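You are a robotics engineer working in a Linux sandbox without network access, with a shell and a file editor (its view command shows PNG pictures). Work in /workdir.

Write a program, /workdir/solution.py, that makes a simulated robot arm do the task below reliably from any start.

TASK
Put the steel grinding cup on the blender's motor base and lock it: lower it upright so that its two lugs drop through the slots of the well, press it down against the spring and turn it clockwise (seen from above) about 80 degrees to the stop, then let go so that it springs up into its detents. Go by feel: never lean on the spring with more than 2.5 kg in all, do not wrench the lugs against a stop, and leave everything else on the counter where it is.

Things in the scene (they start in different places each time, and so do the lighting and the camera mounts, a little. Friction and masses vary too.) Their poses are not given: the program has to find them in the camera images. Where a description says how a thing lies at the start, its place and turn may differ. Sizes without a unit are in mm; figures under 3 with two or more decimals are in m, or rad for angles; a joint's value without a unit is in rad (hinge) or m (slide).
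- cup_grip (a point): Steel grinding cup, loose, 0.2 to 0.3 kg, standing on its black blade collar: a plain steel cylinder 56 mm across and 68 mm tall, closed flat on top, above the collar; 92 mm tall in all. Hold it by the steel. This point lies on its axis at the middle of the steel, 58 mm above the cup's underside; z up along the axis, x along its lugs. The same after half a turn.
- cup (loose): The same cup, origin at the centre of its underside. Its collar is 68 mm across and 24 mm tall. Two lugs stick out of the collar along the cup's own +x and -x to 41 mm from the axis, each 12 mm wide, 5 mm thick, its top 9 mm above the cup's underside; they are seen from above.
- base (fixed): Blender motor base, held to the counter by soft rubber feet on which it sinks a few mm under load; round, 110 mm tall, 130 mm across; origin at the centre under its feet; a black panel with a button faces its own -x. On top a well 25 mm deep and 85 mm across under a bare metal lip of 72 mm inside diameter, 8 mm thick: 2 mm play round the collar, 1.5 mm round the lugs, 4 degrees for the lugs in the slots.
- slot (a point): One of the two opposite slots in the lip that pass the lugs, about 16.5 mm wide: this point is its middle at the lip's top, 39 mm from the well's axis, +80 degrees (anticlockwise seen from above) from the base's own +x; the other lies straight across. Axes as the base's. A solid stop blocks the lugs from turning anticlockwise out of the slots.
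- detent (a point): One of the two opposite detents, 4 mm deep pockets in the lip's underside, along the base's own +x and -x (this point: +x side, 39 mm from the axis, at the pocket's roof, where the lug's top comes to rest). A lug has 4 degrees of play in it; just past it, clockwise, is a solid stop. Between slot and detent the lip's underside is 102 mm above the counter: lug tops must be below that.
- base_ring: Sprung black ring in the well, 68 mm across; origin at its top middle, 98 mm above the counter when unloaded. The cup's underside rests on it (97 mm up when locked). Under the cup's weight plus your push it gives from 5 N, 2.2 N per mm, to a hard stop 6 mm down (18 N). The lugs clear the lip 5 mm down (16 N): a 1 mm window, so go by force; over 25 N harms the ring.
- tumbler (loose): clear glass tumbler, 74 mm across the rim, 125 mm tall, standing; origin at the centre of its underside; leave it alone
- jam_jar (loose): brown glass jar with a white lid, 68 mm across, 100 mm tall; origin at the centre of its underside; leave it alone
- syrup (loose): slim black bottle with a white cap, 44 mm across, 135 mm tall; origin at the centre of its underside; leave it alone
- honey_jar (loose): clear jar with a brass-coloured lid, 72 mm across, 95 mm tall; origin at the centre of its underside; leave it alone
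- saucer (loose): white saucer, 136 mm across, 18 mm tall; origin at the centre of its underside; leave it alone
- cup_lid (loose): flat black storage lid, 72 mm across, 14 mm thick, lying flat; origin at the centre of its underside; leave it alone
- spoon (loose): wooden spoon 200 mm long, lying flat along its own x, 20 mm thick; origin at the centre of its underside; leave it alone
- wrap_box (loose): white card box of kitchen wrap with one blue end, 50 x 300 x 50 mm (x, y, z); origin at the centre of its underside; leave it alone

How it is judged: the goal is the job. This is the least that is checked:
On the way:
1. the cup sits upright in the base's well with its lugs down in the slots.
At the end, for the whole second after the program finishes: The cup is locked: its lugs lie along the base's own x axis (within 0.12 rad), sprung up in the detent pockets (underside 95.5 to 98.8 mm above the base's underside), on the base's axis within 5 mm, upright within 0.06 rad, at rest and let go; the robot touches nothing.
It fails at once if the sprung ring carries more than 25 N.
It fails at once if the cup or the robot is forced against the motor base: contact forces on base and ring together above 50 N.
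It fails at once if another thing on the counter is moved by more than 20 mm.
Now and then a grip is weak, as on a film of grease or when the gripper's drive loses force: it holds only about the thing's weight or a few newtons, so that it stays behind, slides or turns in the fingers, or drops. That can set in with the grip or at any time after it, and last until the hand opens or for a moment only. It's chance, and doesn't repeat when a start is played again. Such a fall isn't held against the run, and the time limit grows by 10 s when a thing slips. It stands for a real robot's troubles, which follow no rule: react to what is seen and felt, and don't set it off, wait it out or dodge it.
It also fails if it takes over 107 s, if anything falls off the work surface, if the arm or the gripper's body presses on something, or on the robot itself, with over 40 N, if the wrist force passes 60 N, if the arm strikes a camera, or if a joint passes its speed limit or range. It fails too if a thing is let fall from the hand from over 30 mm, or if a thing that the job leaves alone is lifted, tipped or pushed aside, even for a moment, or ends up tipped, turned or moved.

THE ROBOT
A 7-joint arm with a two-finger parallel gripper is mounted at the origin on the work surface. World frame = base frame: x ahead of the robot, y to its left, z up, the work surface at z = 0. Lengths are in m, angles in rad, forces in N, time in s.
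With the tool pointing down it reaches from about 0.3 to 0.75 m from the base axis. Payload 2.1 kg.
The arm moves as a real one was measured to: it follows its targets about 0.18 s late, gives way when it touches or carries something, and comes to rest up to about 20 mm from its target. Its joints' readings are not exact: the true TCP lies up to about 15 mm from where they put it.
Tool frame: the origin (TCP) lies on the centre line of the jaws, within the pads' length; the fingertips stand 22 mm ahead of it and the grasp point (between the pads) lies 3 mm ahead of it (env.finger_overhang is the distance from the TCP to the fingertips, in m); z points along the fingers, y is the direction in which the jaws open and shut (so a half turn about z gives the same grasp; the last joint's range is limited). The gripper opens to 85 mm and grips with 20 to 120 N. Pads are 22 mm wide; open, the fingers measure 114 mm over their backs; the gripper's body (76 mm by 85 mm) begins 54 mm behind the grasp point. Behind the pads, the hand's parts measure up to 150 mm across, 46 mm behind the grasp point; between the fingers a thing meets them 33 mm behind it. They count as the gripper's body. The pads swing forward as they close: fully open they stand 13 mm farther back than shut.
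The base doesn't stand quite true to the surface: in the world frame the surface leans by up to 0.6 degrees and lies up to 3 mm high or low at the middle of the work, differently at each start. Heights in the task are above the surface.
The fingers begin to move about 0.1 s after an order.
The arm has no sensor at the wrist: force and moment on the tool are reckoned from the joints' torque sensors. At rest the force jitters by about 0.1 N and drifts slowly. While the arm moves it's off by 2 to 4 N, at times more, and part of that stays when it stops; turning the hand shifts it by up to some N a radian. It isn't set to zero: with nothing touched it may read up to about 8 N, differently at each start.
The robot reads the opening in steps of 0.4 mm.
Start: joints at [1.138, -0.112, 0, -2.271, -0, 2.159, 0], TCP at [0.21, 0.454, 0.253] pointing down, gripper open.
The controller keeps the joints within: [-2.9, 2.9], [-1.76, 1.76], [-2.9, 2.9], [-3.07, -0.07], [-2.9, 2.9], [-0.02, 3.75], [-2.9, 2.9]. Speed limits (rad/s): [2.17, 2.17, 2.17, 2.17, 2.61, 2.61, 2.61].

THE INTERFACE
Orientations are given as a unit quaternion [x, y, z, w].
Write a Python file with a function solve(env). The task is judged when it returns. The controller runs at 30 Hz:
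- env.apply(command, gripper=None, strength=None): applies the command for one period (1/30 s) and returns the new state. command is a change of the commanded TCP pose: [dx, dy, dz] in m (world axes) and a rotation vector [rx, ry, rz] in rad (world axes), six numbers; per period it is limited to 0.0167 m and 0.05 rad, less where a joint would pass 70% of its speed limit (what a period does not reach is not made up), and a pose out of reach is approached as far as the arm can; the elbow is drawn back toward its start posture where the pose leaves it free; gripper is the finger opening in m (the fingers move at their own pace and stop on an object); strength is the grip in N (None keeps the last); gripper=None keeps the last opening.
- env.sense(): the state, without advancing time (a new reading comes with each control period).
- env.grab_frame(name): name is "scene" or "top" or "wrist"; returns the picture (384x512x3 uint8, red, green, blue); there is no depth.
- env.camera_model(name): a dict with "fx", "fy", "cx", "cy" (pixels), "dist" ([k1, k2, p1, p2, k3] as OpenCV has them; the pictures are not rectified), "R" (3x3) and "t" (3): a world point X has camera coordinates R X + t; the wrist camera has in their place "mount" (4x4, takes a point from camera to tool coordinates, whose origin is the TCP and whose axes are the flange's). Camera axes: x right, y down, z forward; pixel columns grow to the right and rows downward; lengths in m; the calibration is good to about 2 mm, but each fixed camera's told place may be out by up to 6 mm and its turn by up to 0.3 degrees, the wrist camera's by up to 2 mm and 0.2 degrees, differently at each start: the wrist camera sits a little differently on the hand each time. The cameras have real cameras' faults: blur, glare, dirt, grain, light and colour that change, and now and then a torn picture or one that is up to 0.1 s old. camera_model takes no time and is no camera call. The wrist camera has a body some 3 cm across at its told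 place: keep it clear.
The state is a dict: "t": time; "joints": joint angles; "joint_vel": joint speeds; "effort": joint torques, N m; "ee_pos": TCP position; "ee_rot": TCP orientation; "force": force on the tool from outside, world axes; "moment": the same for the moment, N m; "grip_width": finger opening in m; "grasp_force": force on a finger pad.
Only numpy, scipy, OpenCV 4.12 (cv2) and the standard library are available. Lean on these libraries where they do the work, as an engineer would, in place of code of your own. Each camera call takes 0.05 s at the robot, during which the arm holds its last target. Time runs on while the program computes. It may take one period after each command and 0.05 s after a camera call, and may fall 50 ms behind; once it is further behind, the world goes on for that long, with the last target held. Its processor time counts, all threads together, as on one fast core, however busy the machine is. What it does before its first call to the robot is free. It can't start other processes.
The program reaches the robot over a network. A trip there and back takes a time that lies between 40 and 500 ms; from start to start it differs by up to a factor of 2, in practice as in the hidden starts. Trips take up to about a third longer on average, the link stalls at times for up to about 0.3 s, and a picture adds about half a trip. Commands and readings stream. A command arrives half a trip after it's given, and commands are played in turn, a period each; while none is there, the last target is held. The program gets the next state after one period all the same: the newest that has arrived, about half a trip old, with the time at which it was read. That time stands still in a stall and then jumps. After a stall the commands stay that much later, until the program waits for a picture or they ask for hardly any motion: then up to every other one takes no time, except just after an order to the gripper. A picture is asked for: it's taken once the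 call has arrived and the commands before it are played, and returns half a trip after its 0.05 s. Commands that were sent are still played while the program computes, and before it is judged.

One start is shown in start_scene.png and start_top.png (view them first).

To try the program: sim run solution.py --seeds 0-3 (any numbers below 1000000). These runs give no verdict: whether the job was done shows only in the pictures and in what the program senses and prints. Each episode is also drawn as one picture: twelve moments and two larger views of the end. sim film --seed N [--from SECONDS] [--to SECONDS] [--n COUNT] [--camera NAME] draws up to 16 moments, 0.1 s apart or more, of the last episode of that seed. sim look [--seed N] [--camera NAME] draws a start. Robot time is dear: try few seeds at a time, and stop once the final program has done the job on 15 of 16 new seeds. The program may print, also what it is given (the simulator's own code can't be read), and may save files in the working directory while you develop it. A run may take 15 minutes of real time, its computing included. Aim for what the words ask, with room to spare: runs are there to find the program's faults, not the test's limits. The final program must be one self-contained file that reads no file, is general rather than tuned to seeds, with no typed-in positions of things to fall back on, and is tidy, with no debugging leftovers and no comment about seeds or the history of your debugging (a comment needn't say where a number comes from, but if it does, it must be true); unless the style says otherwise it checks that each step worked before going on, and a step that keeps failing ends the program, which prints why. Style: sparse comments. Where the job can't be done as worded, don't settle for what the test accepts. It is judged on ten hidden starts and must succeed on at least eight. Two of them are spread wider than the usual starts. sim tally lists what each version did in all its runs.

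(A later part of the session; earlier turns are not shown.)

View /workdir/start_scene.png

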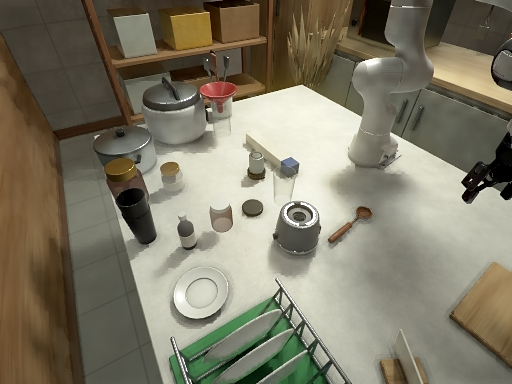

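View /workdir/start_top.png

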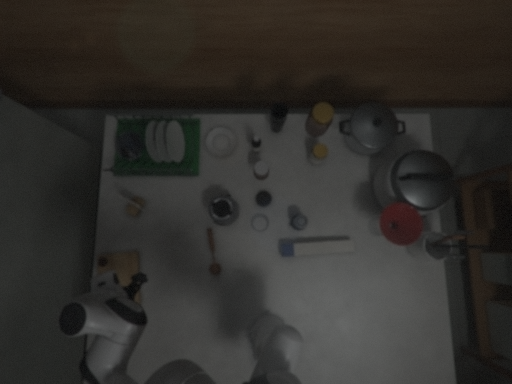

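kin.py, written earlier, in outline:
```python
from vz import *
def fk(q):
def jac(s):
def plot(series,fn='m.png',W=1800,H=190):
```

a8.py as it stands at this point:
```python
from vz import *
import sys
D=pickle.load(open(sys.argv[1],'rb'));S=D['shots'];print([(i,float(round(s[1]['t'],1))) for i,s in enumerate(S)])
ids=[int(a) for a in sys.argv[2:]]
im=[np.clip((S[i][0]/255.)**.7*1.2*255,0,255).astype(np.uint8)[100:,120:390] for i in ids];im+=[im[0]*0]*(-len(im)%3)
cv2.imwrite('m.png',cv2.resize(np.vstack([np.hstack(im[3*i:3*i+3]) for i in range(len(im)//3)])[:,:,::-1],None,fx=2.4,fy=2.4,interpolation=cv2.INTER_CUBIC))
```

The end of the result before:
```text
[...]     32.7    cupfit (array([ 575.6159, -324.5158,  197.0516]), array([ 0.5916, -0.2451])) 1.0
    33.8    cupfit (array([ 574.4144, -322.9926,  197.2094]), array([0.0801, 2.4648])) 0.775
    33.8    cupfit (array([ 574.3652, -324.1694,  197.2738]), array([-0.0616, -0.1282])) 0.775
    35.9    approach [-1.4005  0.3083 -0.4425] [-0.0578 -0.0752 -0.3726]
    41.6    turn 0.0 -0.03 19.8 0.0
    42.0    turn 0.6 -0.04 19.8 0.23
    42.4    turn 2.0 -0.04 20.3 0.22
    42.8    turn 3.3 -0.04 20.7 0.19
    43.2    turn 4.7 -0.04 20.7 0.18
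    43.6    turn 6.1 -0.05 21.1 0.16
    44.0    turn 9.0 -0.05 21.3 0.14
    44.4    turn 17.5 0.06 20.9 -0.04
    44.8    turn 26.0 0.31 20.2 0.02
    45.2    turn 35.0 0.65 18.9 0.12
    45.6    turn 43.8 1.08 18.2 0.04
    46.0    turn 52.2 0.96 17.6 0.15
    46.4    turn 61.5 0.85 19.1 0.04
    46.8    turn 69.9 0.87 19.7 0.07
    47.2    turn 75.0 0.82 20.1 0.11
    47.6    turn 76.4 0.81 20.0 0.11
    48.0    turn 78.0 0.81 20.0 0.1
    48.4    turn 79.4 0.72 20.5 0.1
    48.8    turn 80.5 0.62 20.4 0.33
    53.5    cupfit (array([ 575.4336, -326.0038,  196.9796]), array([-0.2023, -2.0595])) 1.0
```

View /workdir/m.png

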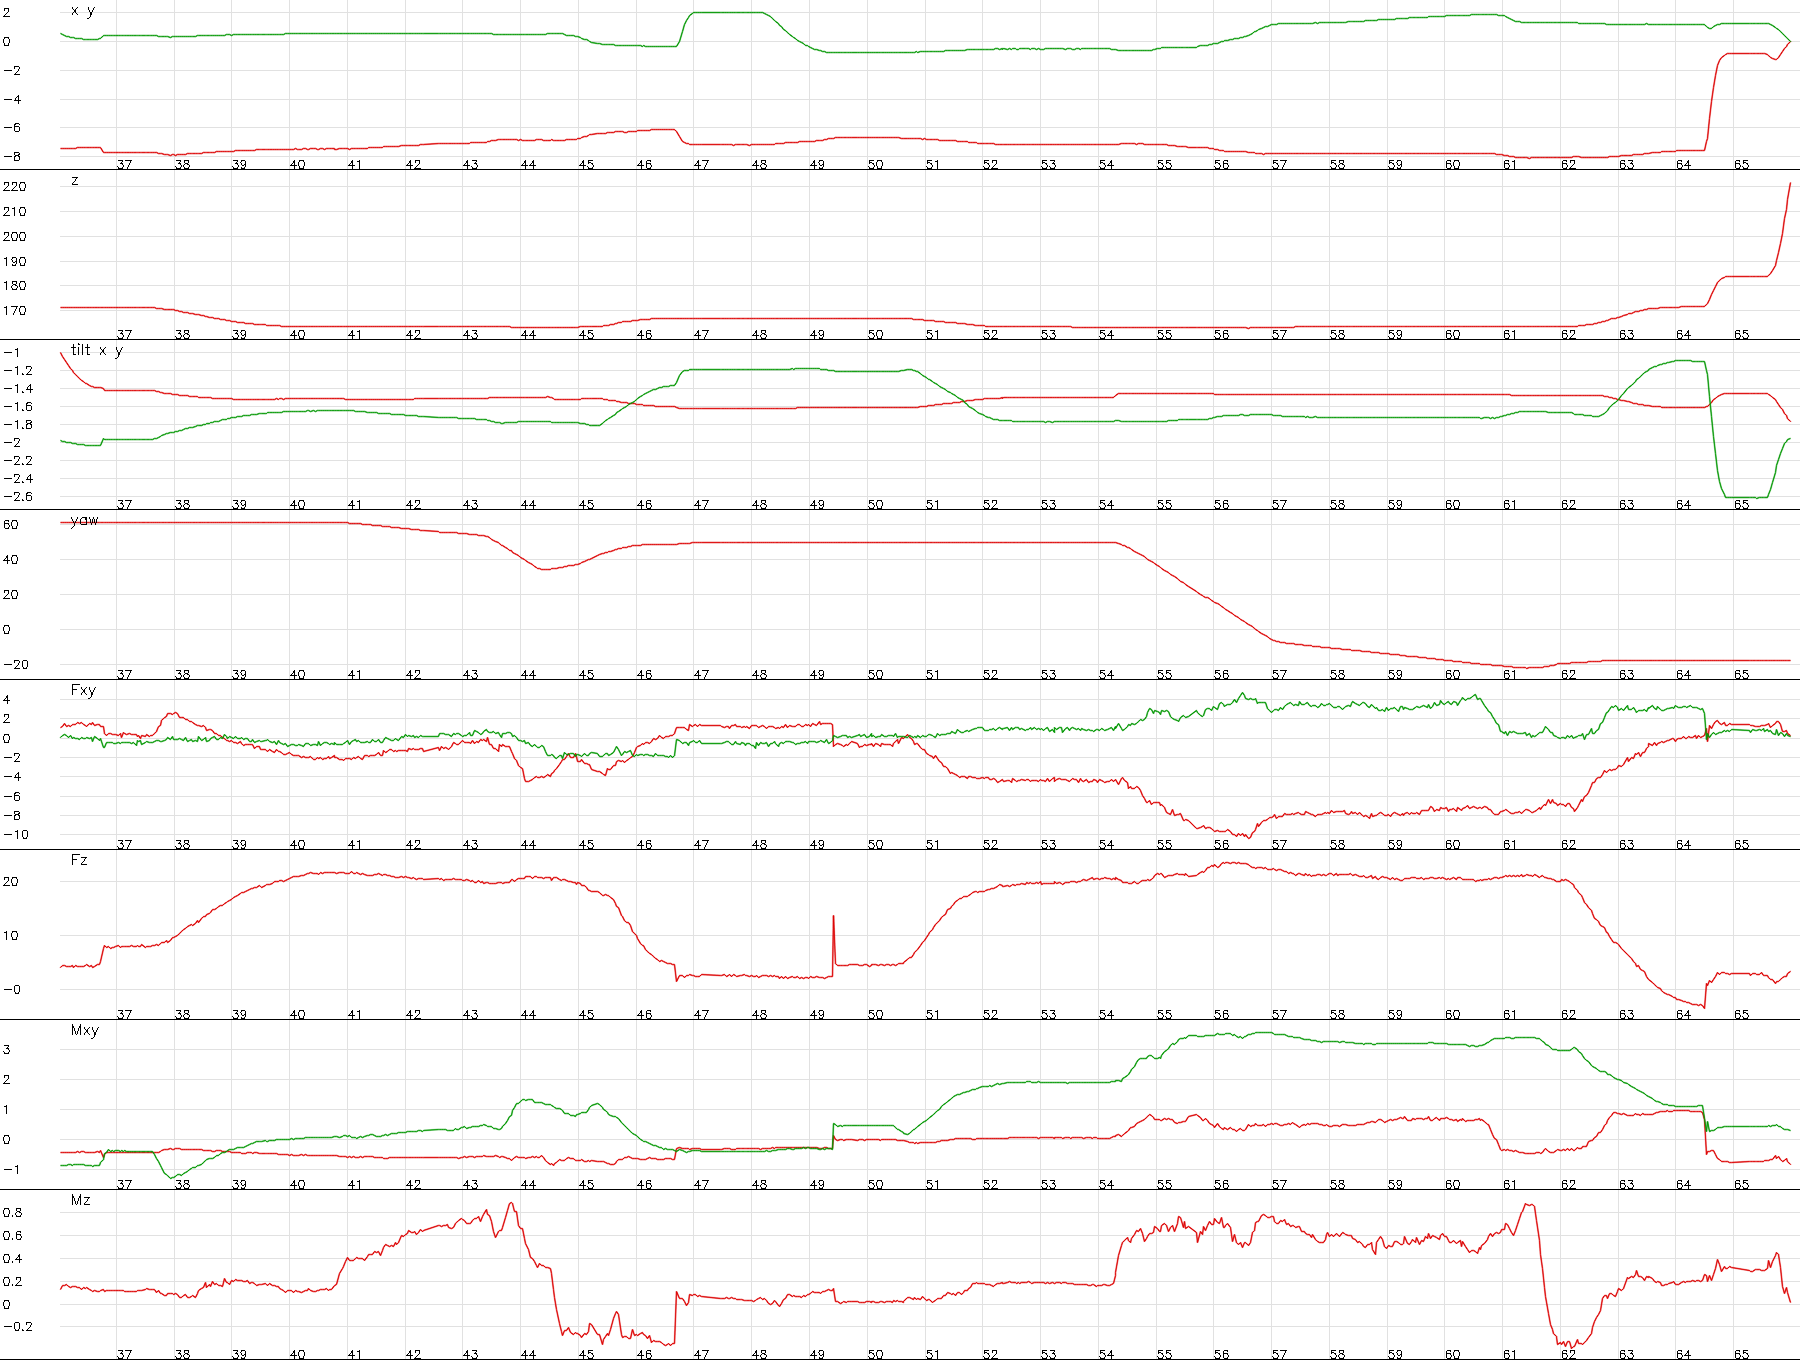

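```bash
cd /workdir; cat > a12.py <<'E'
from kin import *
import sys
out=[]
for f in sys.argv[1:]:
    D=pickle.load(open(f'd/{f}.pkl','rb'));L=D['log'];t=np.array([s['t'] for _,_,s in L]);C=np.array([c for c,_,_ in L])
    t0=[t for t,a in D['say'] if 'pressed' in a[0] or 'turn' in a[0]][0];t1=[t for t,a in D['say'] if 'outcome' in a[0]][0]
    i0=np.searchsorted(t,t0);i1=np.searchsorted(t,t1)+16;k=slice(i0,i1)
    yaw=np.unwrap([np.arctan2(*Rot.from_quat(s['ee_rot']).apply([1,0,0])[1::-1]) for _,_,s in L[k]]);ang=(yaw[0]-yaw)*57.3;o=-np.cumsum(C[k,5])*57.3;M=np.array([s['moment'][2] for _,_,s in L[k]])
    n=np.arange(len(o));od=np.r_[np.zeros(11),o[:-11]];out.append((f+' lag deg(red), 4*Mz(green), age*10(blue)',n/30,[np.clip(od-ang,-3,6),4*(M-M[0]),10*(n/30-t[k]+t[k][0])]))
plot(out,H=170)
E
python3 a12.py ok3 r_05274 r_52161 r_25569 r_53233 r_25798 r_39498; cp m.png m2.png; python3 a8.py d/r_39498.pkl 9 10 11
```

View /workdir/m2.png

View /workdir/m.png

```text
[(0, 0.2), (1, 0.5), (2, 2.6), (3, 4.6), (4, 7.1), (5, 9.6), (6, 13.7), (7, 15.2), (8, 19.6), (9, 25.3), (10, 33.1), (11, 34.1), (12, 53.8)]
```

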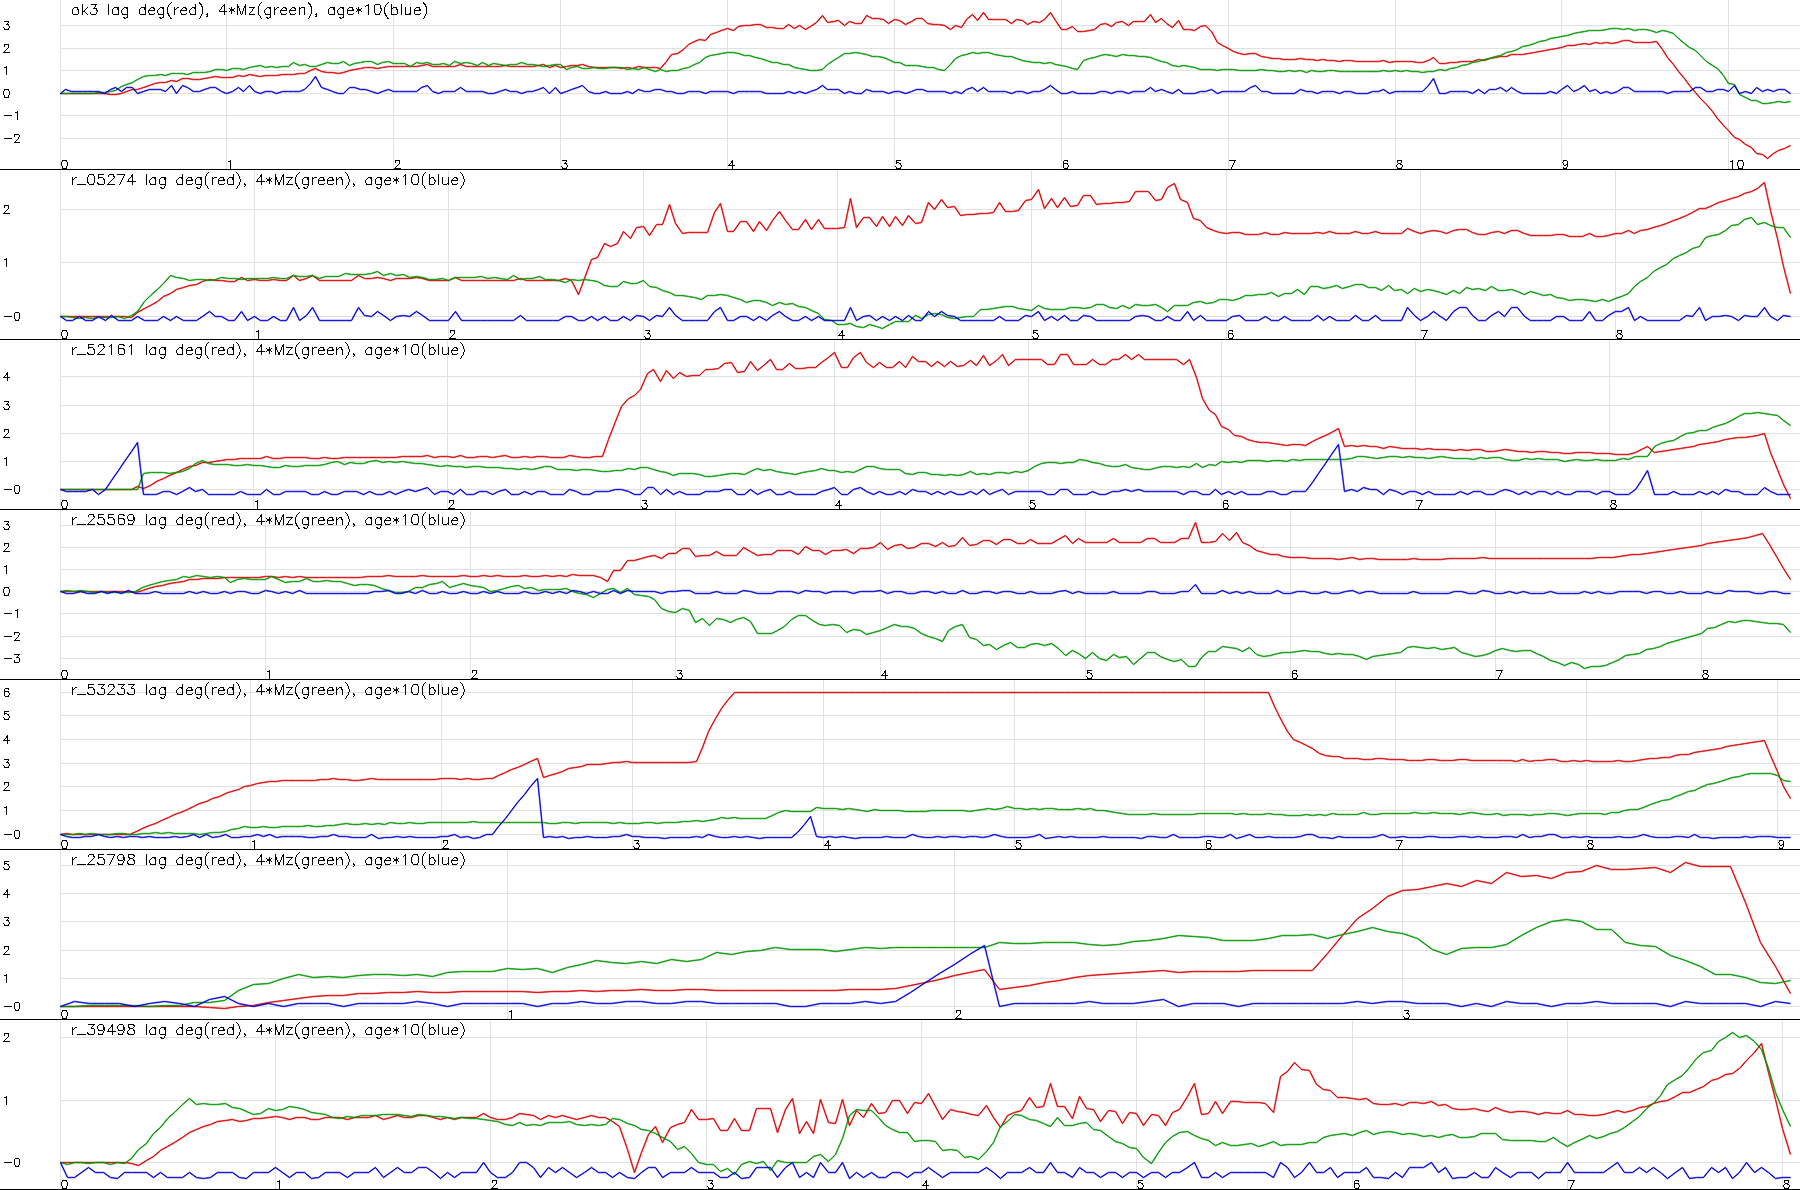

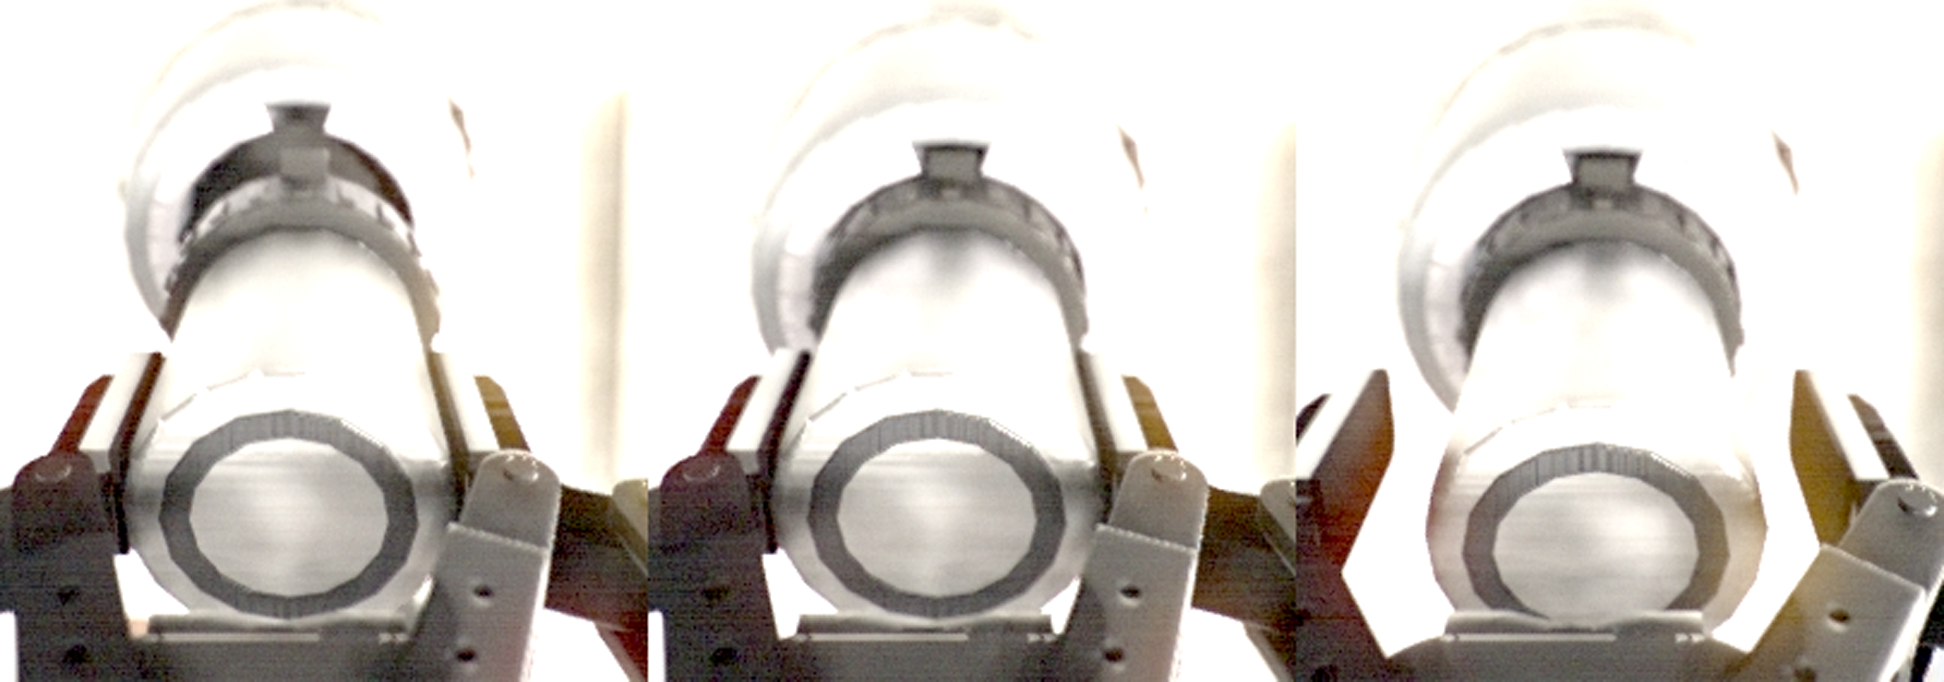

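```bash
cd /workdir; cat > sur.py <<'E'
from kin import *
from scipy.optimize import least_squares
import sys
segs=[]
for f in 'ok3 r_05274 r_52161 r_25569 r_53233 r_25798 r_39498'.split():
    D=pickle.load(open(f'd/{f}.pkl','rb'));L=D['log'];C=cmds(D);t=np.array([s['t'] for _,_,s in L])
    tl=[t for t,a in D['say'] if 'refit' in a[0]][0];ts=[t for t,a in D['say'] if 'seated' in a[0]][0]
    i0=np.searchsorted(t,tl-1.75);i1=np.searchsorted(t,ts-1.7);s=L[i1][2];Z=Rot.from_euler('z',-np.arctan2(s['ee_pos'][1],s['ee_pos'][0]))
    def pl(p,r): u=Z.apply(r.apply([0,0,-1]));f=Z.apply(p+r.apply([0,0,.069]));return [f[0],f[2],u[0]]
    X=np.array([pl(s['ee_pos'],Rot.from_quat(s['ee_rot'])) for _,_,s in L[i0:i1]]);U=np.array([pl(*c) for c in C[i0-15:i1]])
    def J(off):
        j=jac(dict(s,ee_pos=s['ee_pos']+[0,0,off]))[:,[1,3,5]];return np.vstack([Z.apply(j[:3].T).T[[0,2]],Z.apply(j[3:].T).T[1]])
    segs.append(dict(t=t[i0:i1],tu=t[i0-15:i1],X=X,U=U,J=J(-.069),Jf=J(.151)));print(f,np.hypot(*s['ee_pos'][:2]).round(2),(U[-10]-X[-1])*[1e3,1e3,57.3],(X[0]-X[-1])*[1e3,1e3,57.3])
J=np.array([s['J'] for s in segs]);Jf=np.array([s['Jf'] for s in segs]);Ji=np.linalg.inv(J);h=1/120
M=np.array([[1.9,-.7,-.08],[-.7,.9,.12],[-.08,.12,.15]]);mv=lambda A,x:np.einsum('nij,nj->ni',A,x)
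class Plant:
    def __init__(s,p,x0,idx=slice(None)):
        s.J,F,s.Ji=J[idx],Jf[idx],Ji[idx];JT=F.transpose(0,2,1);s.K=JT@np.diag([750,750,15.])@F+np.diag([30,25,25.]);s.A=M+h*(p[7]*JT@np.diag([37,37,2.])@F+np.diag(p[8:11]))
        s.f=p[:3];s.load=p[3:6]-F[:,1]*p[6];s.q=mv(s.Ji,x0);s.v=0*s.q
    def step(s,u):
        b=s.v@M+h*(mv(s.K,mv(s.Ji,u)-s.q)+s.load);v=s.v.copy()
        for _ in range(4):
            for j in range(3):
                r=b[:,j]-(s.A[:,j]*v).sum(1)+s.A[:,j,j]*v[:,j];v[:,j]=np.sign(r)*np.maximum(abs(r)-h*s.f[j],0)/s.A[:,j,j]
        s.v=v;s.q=s.q+h*v;return mv(s.J,s.q)
def res(p):
    T=np.arange(0,8,h);U=np.array([[np.interp(T+s['t'][0]-p[11],s['tu'],s['U'][:,k]) for k in range(3)] for s in segs]).transpose(2,0,1)
    P=Plant(p,np.array([s['X'][0] for s in segs]));Y=np.array([P.step(u) for u in U]);res.Y=Y;res.T=T
    return np.concatenate([((np.array([np.interp(s['t']-s['t'][0],T,Y[:,n,k]) for k in range(3)]).T-s['X'])*[1e3,3e2,2e2])[20:][(s['t']-s['t'][0])[20:]<7.9].ravel() for n,s in enumerate(segs)])
if __name__=='__main__':
    p0=np.array([1.2,1,.4,0,0,0,6,1,6,5,2,.25]);print(res(p0).std());r=least_squares(res,p0,diff_step=None,x_scale=np.maximum(abs(p0),.5),max_nfev=25,loss='soft_l1');print(r.x,r.fun.std());np.save('p.npy',r.x);res(r.x)
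    plot([('radial',s['t'],[(s['X'][:,0]-s['X'][-1,0])*1e3,(np.interp(s['t']-s['t'][0],res.T,res.Y[:,n,0])-s['X'][-1,0])*1e3]) for n,s in enumerate(segs)],H=150)
E
python3 sur.py
```

View /workdir/m.png

```text
ok3 0.65 [ 5.733   4.5093 -1.6198] [-5.628  28.2018  1.0341]
r_05274 0.53 [ 5.001   0.7785 -1.1807] [-25.1392  39.5688   0.9688]
r_52161 0.65 [ 0.4334  6.3763 -1.2053] [-44.3288  46.6097  -1.0544]
r_25569 0.52 [ 4.636   3.6756 -1.6033] [-8.6954 42.8698 -0.8292]
r_53233 0.54 [ 4.7534  2.1816 -0.9614] [-13.8204  36.4834   1.5703]
r_25798 0.48 [ 4.6024  1.0661 -1.0684] [14.1031 41.483   2.0486]
r_39498 0.66 [ 4.6663  1.4904 -1.5141] [-16.3129  41.6199  -0.1743]
1.8293523423441116
[ 1.2227  1.7049  0.4965  1.9942 -1.4085 -0.6562  3.0634  2.6648 -4.5348  5.5558 -1.1991  0.3012] 1.01743398854464
```

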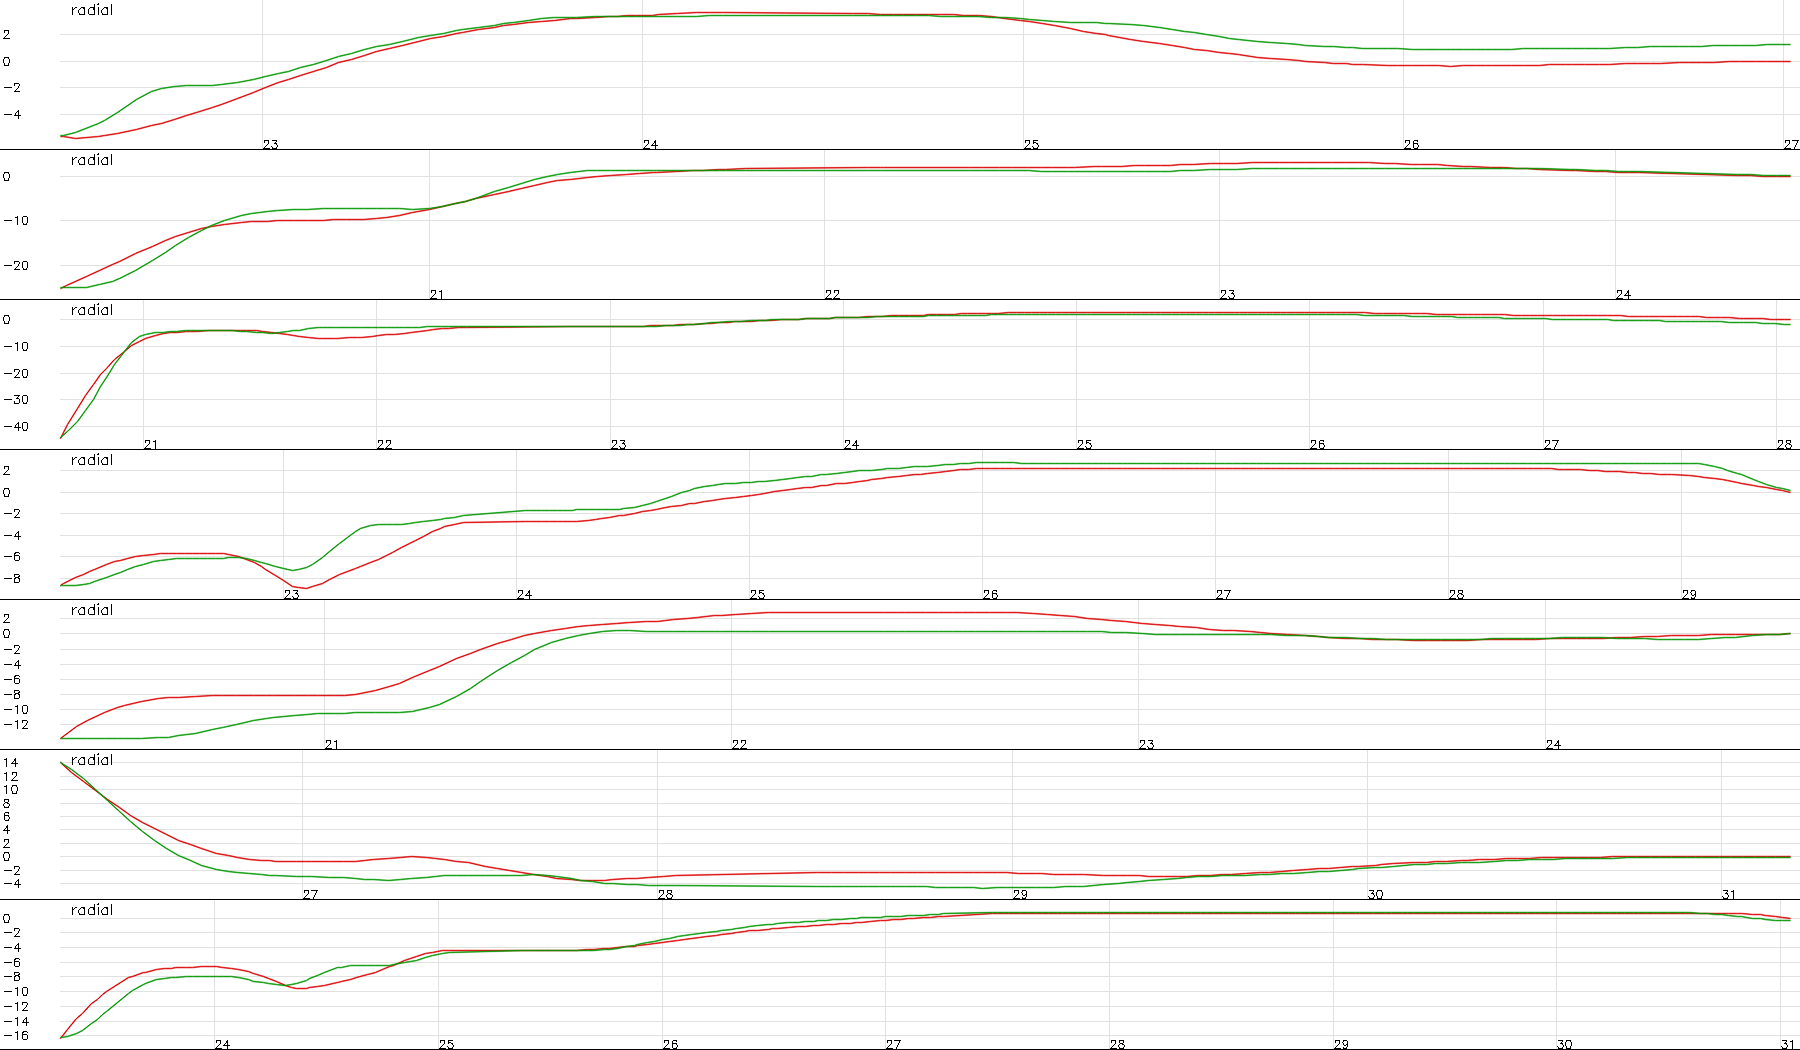

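```bash
cd /workdir; cat > sur2.py <<'E'
from sur import *
pf=np.load('p.npy');p0=np.array([1.2,1.3,.45,1.2,-1,-.5,3,1.3,6,5,2,.25])
idx=np.repeat(np.arange(7),12);N=len(idx);rng=np.random.default_rng(0)
d0=rng.choice([-.05,-.02,.02,.05],N);dl=rng.integers(7,12,N);corr=rng.normal(0,.0004,N)
def sim(p,ff,g,pause,kp=0,slow=.011,slack=.01):
    u=np.c_[d0,np.full(N,.05),np.zeros(N)];P=Plant(p,u.copy(),idx);X=[u.copy()]*15
    def st(du):
        nonlocal u
        for k in range(4): u=u+du/4;x=P.step(u)
        X.append(x)
    obs=lambda:np.array(X[-13:])[-dl-1,np.arange(N)]
    for k in np.diff((lambda u:u*u*(3-2*u))(np.linspace(0,1,25))): st(k*np.c_[-d0+ff*.0048,np.zeros(N),np.full(N,-ff*1.3/57.3)])
    for k in range(11): st(0)
    dz=(.021-obs()[:,1])/15
    for k in range(28): o=obs();st(np.c_[-g/30*o[:,0],dz*(k<15),-g/30*o[:,2]])
    for k in range(20): st(0)
    ps=np.zeros(N);n0=len(X);el=0
    for k in range(260):
        o=obs();e=corr-o[:,0];w=(o[:,1]>.002)&(o[:,1]<.009)&(abs(e)>.0009)&(ps<pause);ps+=w/30
        st(np.c_[g/30*e+kp*(e-el),-np.where(w,0,np.where(o[:,1]<.009,slow,.011))/30,-g/30*(o[:,2]-np.clip(o[:,2],-slack,slack))]);el=e
    Y=np.array(X[n0:]);m=(Y[:,:,1]<.001)&(Y[:,:,1]>-.005);E=(abs(Y[:,:,0]-corr)*m).max(0)*1e3;return np.array([np.median(E),np.percentile(E,90),E.max(),ps.mean()])
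for a in[(0,1.3,3),(0,1.3,0),(1,1.3,3),(1,1.3,0),(1,.9,0),(1,.6,0),(1,1.3,0,.5),(1,.9,0,.5),(1,.9,0,.5,.006),(1,1.3,0,.5,.006),(1,1.3,0,.8,.008),(1,1.3,0,0,.011,0),(1,1.3,0,.5,.011,0)]: print(a,sim(pf,*a).round(2),sim(p0,*a).round(2))
E
python3 sur2.py | tail -13
```

```text
(0, 1.3, 3) [0.6  1.51 1.96 1.26] [0.07 2.14 2.29 0.67]
(0, 1.3, 0) [0.8  2.69 3.   0.  ] [0.07 2.4  2.58 0.  ]
(1, 1.3, 3) [0.59 1.97 2.22 0.56] [0.17 2.08 2.55 0.73]
(1, 1.3, 0) [0.55 2.15 2.3  0.  ] [0.17 2.16 2.3  0.  ]
(1, 0.9, 0) [0.35 2.27 2.48 0.  ] [0.04 2.02 2.29 0.  ]
(1, 0.6, 0) [0.51 2.18 2.48 0.  ] [0.27 1.49 1.84 0.  ]
(1, 1.3, 0, 0.5) [0.25 2.05 2.29 0.  ] [0.1  1.96 2.33 0.  ]
(1, 0.9, 0, 0.5) [0.42 1.83 2.12 0.  ] [0.16 1.67 1.94 0.  ]
(1, 0.9, 0, 0.5, 0.006) [0.62 1.39 1.58 0.  ] [0.14 1.43 1.71 0.  ]
(1, 1.3, 0, 0.5, 0.006) [0.47 1.89 2.33 0.  ] [0.09 1.65 2.1  0.  ]
(1, 1.3, 0, 0.8, 0.008) [0.6  1.87 2.36 0.  ] [0.21 1.64 2.08 0.  ]
(1, 1.3, 0, 0, 0.011, 0) [0.37 3.53 3.88 0.  ] [0.99 3.07 3.43 0.  ]
(1, 1.3, 0, 0.5, 0.011, 0) [0.35 2.93 3.3  0.  ] [0.61 1.92 2.63 0.  ]
```

```bash
cd /workdir; python3 - <<'E'
s=open('sur2.py').read()
s=s.replace("slack=.01):","slack=.01,A=0,B=0,v=.011,H=.021,per=6):").replace("(.021-obs()","(H-obs()").replace("slow,.011))/30","slow,v))/30+B*(np.cos((k+1)*2*np.pi/per)-np.cos(k*2*np.pi/per))*(k>0)").replace("st(np.c_[g/30*e+","st(np.c_[A*(np.sin((k+1)*2*np.pi/per)-np.sin(k*2*np.pi/per))+g/30*e+")
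s=s.replace("return np.array([np.median","sim.E=E;sim.Y=Y;return np.array([np.median")
s=s[:s.index("for a in[(0")]+'''
sim(pf,1,1.3,0);print(sim.E.reshape(7,12).round(1));print(d0.reshape(7,12))
w=np.argsort(-sim.E)[:6];t=np.arange(130)/30;plot([('r z/5 pitch',t,[sim.Y[:130,i,0]*1e3,sim.Y[:130,i,1]*200,sim.Y[:130,i,2]*57.3]) for i in w])
for k in[dict(A=.004),dict(A=.004,kp=.5),dict(A=.006,kp=.5),dict(A=.006,kp=.8),dict(A=.006,kp=.5,pause=3),dict(slack=1),dict(slack=1,kp=.5),dict(slack=1,kp=.5,pause=3),dict(slack=1,kp=.5,A=.004),dict(slack=1,kp=.5,A=.004,pause=3),dict(slack=1,kp=.5,H=.035),dict(slack=1,kp=.5,g=.9)]:
  a=dict(dict(ff=1,g=1.3,pause=0),**k);print(k,sim(pf,**a).round(2),sim(p0,**a).round(2))
'''
open('sur3.py','w').write(s)
E
python3 sur3.py | tail -26
```

View /workdir/m.png

```text
[[0.4 0.3 0.2 1.7 1.9 2.  2.  2.2 2.  0.5 0.7 0.3]
 [0.1 0.1 0.2 0.3 0.1 0.2 0.1 0.2 2.2 0.4 0.1 2.2]
 [2.  0.2 0.1 1.9 0.4 0.7 0.5 2.1 2.1 0.1 2.1 0.6]
 [2.1 1.9 2.1 1.8 2.2 2.1 2.2 2.2 2.3 0.1 0.3 0.2]
 [2.3 0.1 0.3 2.2 2.  0.2 0.4 0.1 2.1 0.3 0.3 0.3]
 [0.4 0.2 0.2 1.8 0.1 0.6 0.1 0.2 0.6 0.3 1.5 1.8]
 [2.  2.3 0.5 0.3 2.  0.2 0.9 2.  0.5 0.6 1.7 2. ]]
[[ 0.05  0.02  0.02 -0.02 -0.02 -0.05 -0.05 -0.05 -0.05  0.05  0.02  0.05]
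 [ 0.02  0.02  0.05  0.02  0.02  0.02  0.02  0.05 -0.02  0.05  0.02 -0.05]
 [-0.02  0.05  0.02 -0.05  0.05  0.02  0.05 -0.05 -0.05  0.05 -0.05  0.02]
 [-0.05 -0.02 -0.02 -0.02 -0.02 -0.05 -0.05 -0.05 -0.05  0.02  0.02  0.02]
 [-0.02  0.02  0.05 -0.02 -0.02  0.05  0.05  0.05 -0.02  0.02  0.05  0.02]
 [ 0.05  0.02  0.02 -0.02  0.05 -0.05  0.02  0.02  0.05  0.02 -0.02 -0.02]
 [-0.02 -0.02  0.02  0.05 -0.05  0.05  0.02 -0.02  0.02  0.02 -0.02 -0.02]]
{'A': 0.004} [0.86 2.35 2.89 0.  ] [0.75 1.69 2.46 0.  ]
{'A': 0.004, 'kp': 0.5} [0.62 1.9  2.27 0.  ] [0.53 1.27 1.86 0.  ]
{'A': 0.006, 'kp': 0.5} [0.86 1.32 1.67 0.  ] [0.68 0.81 1.31 0.  ]
{'A': 0.006, 'kp': 0.8} [0.89 1.3  1.52 0.  ] [0.73 0.84 1.34 0.  ]
{'A': 0.006, 'kp': 0.5, 'pause': 3} [0.76 1.08 1.38 0.28] [0.68 0.83 1.31 0.02]
{'slack': 1} [0.55 2.14 2.29 0.  ] [0.17 2.14 2.3  0.  ]
{'slack': 1, 'kp': 0.5} [0.25 1.87 2.06 0.  ] [0.1  1.78 1.99 0.  ]
{'slack': 1, 'kp': 0.5, 'pause': 3} [0.25 1.73 1.79 0.4 ] [0.1  1.54 1.8  0.64]
{'slack': 1, 'kp': 0.5, 'A': 0.004} [0.62 1.78 1.83 0.  ] [0.53 1.18 1.24 0.  ]
{'slack': 1, 'kp': 0.5, 'A': 0.004, 'pause': 3} [0.49 0.68 1.34 0.62] [0.52 0.86 1.23 0.22]
{'slack': 1, 'kp': 0.5, 'H': 0.035} [0.06 1.94 2.35 0.  ] [0.09 1.49 1.89 0.  ]
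{'slack': 1, 'kp': 0.5, 'g': 0.9} [0.42 1.83 2.12 0.  ] [0.16 1.67 1.94 0.  ]
```

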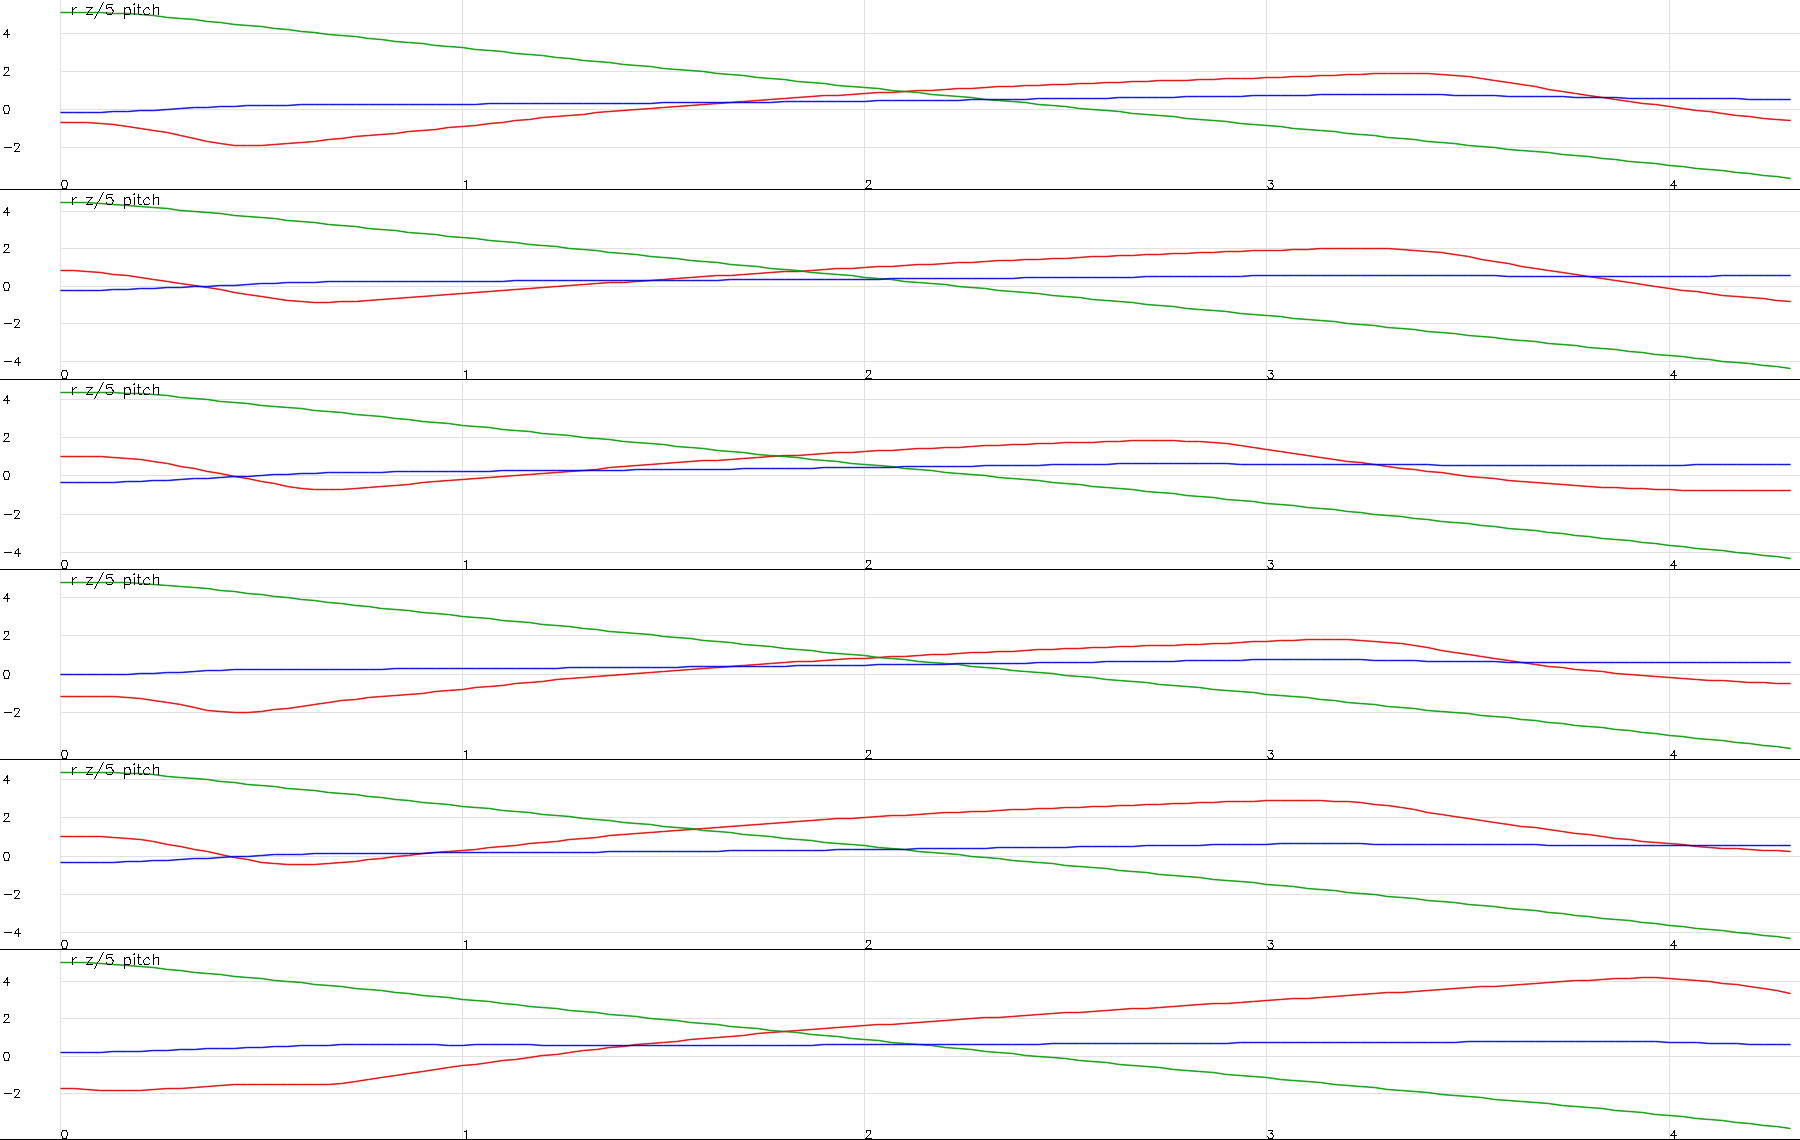

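```bash
cd /workdir; python3 - <<'E'
s=open('sur2.py').read()
a=s.index("    for k in np.diff((lambda");b=s.index("    for k in range(20): st(0)")
s=s[:a]+'''    ez=lambda n:np.diff((lambda u:u*u*(3-2*u))(np.linspace(0,1,n)))
    for k in ez(25): st(k*np.c_[-d0+over,np.zeros(N),np.full(N,-pt/57.3)])
    for k in ez(16): st(k*np.c_[np.full(N,ff*.0048-over),np.full(N,-.027),np.zeros(N)])
    for k in range(12): st(0)
'''+s[b:]
s=s.replace("slack=.01):","slack=.01,over=.02,pt=1.3):").replace("el=0\n","el=0;h0=obs().copy();sim.h=(h0.mean(0)*[1e3,1e3,57]).round(1),(h0.std(0)*[1e3,1e3,57]).round(1)\n")
s=s[:s.index("for a in[(0")]+'''
for k in[{},dict(over=.03),dict(over=.012),dict(pt=0),dict(pt=0,ff=.5),dict(ff=.5),dict(ff=0,pt=0),dict(ff=.5,g=1),dict(ff=.5,kp=.4),dict(ff=0,pt=0,slack=1),dict(ff=.5,pause=2)]:
  a=dict(dict(ff=1,g=1.3,pause=0),**k);print(k,sim(pf,**a).round(2),*sim.h,sim(p0,**a).round(2),*sim.h)
'''
open('sur4.py','w').write(s)
E
python3 sur4.py | tail -11
```

```text
{} [1.09 3.46 3.84 0.  ] [ 3.7 16.7  0. ] [1.1 0.9 0.1] [0.25 2.83 3.04 0.  ] [ 1.4 17.4  0.2] [1.3 0.8 0.1]
{'over': 0.03} [3.13 3.65 3.95 0.  ] [ 5.1 15.4  0. ] [0.5 0.4 0.1] [1.71 2.79 2.98 0.  ] [ 2.6 16.5  0.2] [0.7 0.3 0.1]
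{'over': 0.012} [0.25 1.33 2.29 0.  ] [ 2.6 17.6  0. ] [0.7 0.8 0.1] [0.07 0.13 0.24 0.  ] [-0.1 18.7  0.1] [0.5 0.4 0. ]
{'pt': 0} [2.02 3.13 3.66 0.  ] [ 3.4 17.1  1.3] [1.  0.8 0.1] [1.85 2.84 3.14 0.  ] [ 0.9 17.8  1.5] [1.2 0.9 0.1]
{'pt': 0, 'ff': 0.5} [2.18 3.19 3.37 0.  ] [ 1.4 16.7  1.3] [1.2 1.  0.1] [1.83 2.81 3.02 0.  ] [-1.  17.5  1.5] [1.5 1.  0.1]
{'ff': 0.5} [1.25 2.72 3.2  0.  ] [ 1.8 16.2  0. ] [0.9 0.9 0.1] [0.56 1.49 1.9  0.  ] [-0.4 17.   0.2] [1.3 0.8 0.1]
{'ff': 0, 'pt': 0} [2.42 2.9  3.23 0.  ] [-0.5 16.3  1.3] [1.3 1.1 0.1] [1.34 2.43 2.64 0.  ] [-2.9 17.1  1.5] [1.5 0.8 0.1]
{'ff': 0.5, 'g': 1} [1.46 2.61 2.96 0.  ] [ 1.8 16.2  0. ] [0.9 0.9 0.1] [0.9  1.71 1.97 0.  ] [-0.4 17.   0.2] [1.3 0.8 0.1]
{'ff': 0.5, 'kp': 0.4} [0.66 1.45 1.73 0.  ] [ 1.8 16.2  0. ] [0.9 0.9 0.1] [0.38 0.82 1.13 0.  ] [-0.4 17.   0.2] [1.3 0.8 0.1]
{'ff': 0, 'pt': 0, 'slack': 1} [1.47 2.22 2.73 0.  ] [-0.5 16.3  1.3] [1.3 1.1 0.1] [0.99 1.31 1.43 0.  ] [-2.9 17.1  1.5] [1.5 0.8 0.1]
{'ff': 0.5, 'pause': 2} [0.88 1.48 1.54 1.69] [ 1.8 16.2  0. ] [0.9 0.9 0.1] [0.64 0.96 1.02 0.91] [-0.4 17.   0.2] [1.3 0.8 0.1]
```

```bash
cd /workdir; python3 - <<'E'
s=open('sur4.py').read()
s=s.replace("pt=1.3):","pt=1.3,H0=.05):").replace("np.full(N,.05)","np.full(N,H0)").replace("np.full(N,-.027)","np.full(N,.026-H0)")
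s=s[:s.index("for k in[{}")]+'''
for H0,inw in[(.05,.004),(.05,.007),(.065,.005),(.065,.009),(.08,.006),(.08,.011)]:
 for k in[dict(ff=1),dict(ff=.7),dict(ff=.7,kp=.4),dict(ff=.7,pause=2)]:
  a=dict(dict(g=1.3,pause=0,H0=H0,over=inw+k['ff']*.0048),**k);print(H0,inw,k,sim(pf,**a).round(2),sim.h[0],sim(p0,**a).round(2),sim.h[0])
'''
open('sur5.py','w').write(s)
E
python3 sur5.py | tail -24
```

```text
0.05 0.004 {'ff': 1} [0.09 0.45 1.06 0.  ] [ 2.1 20.8 -0. ] [0.03 0.08 0.15 0.  ] [-0.4 21.9  0.1]
0.05 0.004 {'ff': 0.7} [0.21 0.92 1.33 0.  ] [ 0.7 20.7 -0. ] [0.09 0.22 1.29 0.  ] [-1.9 21.9  0.1]
0.05 0.004 {'ff': 0.7, 'kp': 0.4} [0.14 0.7  1.08 0.  ] [ 0.7 20.7 -0. ] [0.05 0.11 0.93 0.  ] [-1.9 21.9  0.1]
0.05 0.004 {'ff': 0.7, 'pause': 2} [0.24 1.12 1.5  0.12] [ 0.7 20.7 -0. ] [0.09 0.22 1.29 0.  ] [-1.9 21.9  0.1]
0.05 0.007 {'ff': 1} [0.15 0.54 1.17 0.  ] [ 2.3 20.8  0.1] [0.05 0.15 0.43 0.  ] [ 0.  21.7  0.1]
0.05 0.007 {'ff': 0.7} [0.19 0.44 0.72 0.  ] [ 0.8 20.8  0.1] [0.1  0.2  0.45 0.  ] [-1.4 21.7  0.1]
0.05 0.007 {'ff': 0.7, 'kp': 0.4} [0.11 0.16 0.3  0.  ] [ 0.8 20.8  0.1] [0.07 0.19 0.28 0.  ] [-1.4 21.7  0.1]
0.05 0.007 {'ff': 0.7, 'pause': 2} [0.2  0.76 1.5  0.16] [ 0.8 20.8  0.1] [0.1  0.2  0.45 0.01] [-1.4 21.7  0.1]
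0.065 0.005 {'ff': 1} [1.18 2.39 3.13 0.  ] [ 4.7 19.4 -0.2] [0.06 0.15 0.19 0.  ] [ 0.  20.8  0.1]
0.065 0.005 {'ff': 0.7} [0.72 1.95 2.87 0.  ] [ 3.2 19.4 -0.2] [0.1  0.2  0.39 0.  ] [-1.4 20.8  0.1]
0.065 0.005 {'ff': 0.7, 'kp': 0.4} [0.27 0.66 1.02 0.  ] [ 3.2 19.4 -0.2] [0.07 0.12 0.16 0.  ] [-1.4 20.8  0.1]
0.065 0.005 {'ff': 0.7, 'pause': 2} [1.24 1.42 1.59 1.56] [ 3.2 19.4 -0.2] [0.1  0.2  0.39 0.  ] [-1.4 20.8  0.1]
0.065 0.009 {'ff': 1} [0.84 2.12 2.94 0.  ] [ 4.3 19.8 -0.2] [0.06 0.15 0.2  0.  ] [ 0.  20.9  0.1]
0.065 0.009 {'ff': 0.7} [0.65 1.7  2.64 0.  ] [ 2.9 19.8 -0.2] [0.1  0.2  0.39 0.  ] [-1.4 20.9  0.1]
0.065 0.009 {'ff': 0.7, 'kp': 0.4} [0.25 0.59 0.92 0.  ] [ 2.9 19.8 -0.2] [0.08 0.13 0.16 0.  ] [-1.4 20.9  0.1]
0.065 0.009 {'ff': 0.7, 'pause': 2} [1.21 1.46 1.57 1.45] [ 2.9 19.8 -0.2] [0.1  0.2  0.39 0.  ] [-1.4 20.9  0.1]
0.08 0.006 {'ff': 1} [2.48 3.39 3.7  0.  ] [ 6.3 18.6 -0.4] [0.09 0.19 0.23 0.  ] [ 0.4 19.6  0.1]
0.08 0.006 {'ff': 0.7} [2.15 3.03 3.54 0.  ] [ 4.9 18.5 -0.4] [0.12 0.23 0.41 0.  ] [-1.1 19.6  0.1]
0.08 0.006 {'ff': 0.7, 'kp': 0.4} [0.84 1.19 1.3  0.  ] [ 4.9 18.5 -0.4] [0.1  0.17 0.23 0.  ] [-1.1 19.6  0.1]
0.08 0.006 {'ff': 0.7, 'pause': 2} [1.15 1.41 1.57 2.  ] [ 4.9 18.5 -0.4] [0.12 0.23 0.41 0.  ] [-1.1 19.6  0.1]
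0.08 0.011 {'ff': 1} [2.41 3.11 3.77 0.  ] [ 6.1 18.9 -0.4] [0.08 0.19 0.24 0.  ] [ 0.4 19.9  0.1]
0.08 0.011 {'ff': 0.7} [2.05 2.91 3.61 0.  ] [ 4.7 18.9 -0.4] [0.12 0.23 0.41 0.  ] [-1.1 19.9  0.1]
0.08 0.011 {'ff': 0.7, 'kp': 0.4} [0.79 1.17 1.31 0.  ] [ 4.7 18.9 -0.4] [0.11 0.18 0.22 0.  ] [-1.1 19.9  0.1]
0.08 0.011 {'ff': 0.7, 'pause': 2} [1.1  1.42 1.59 2.  ] [ 4.7 18.9 -0.4] [0.12 0.23 0.41 0.  ] [-1.1 19.9  0.1]
```

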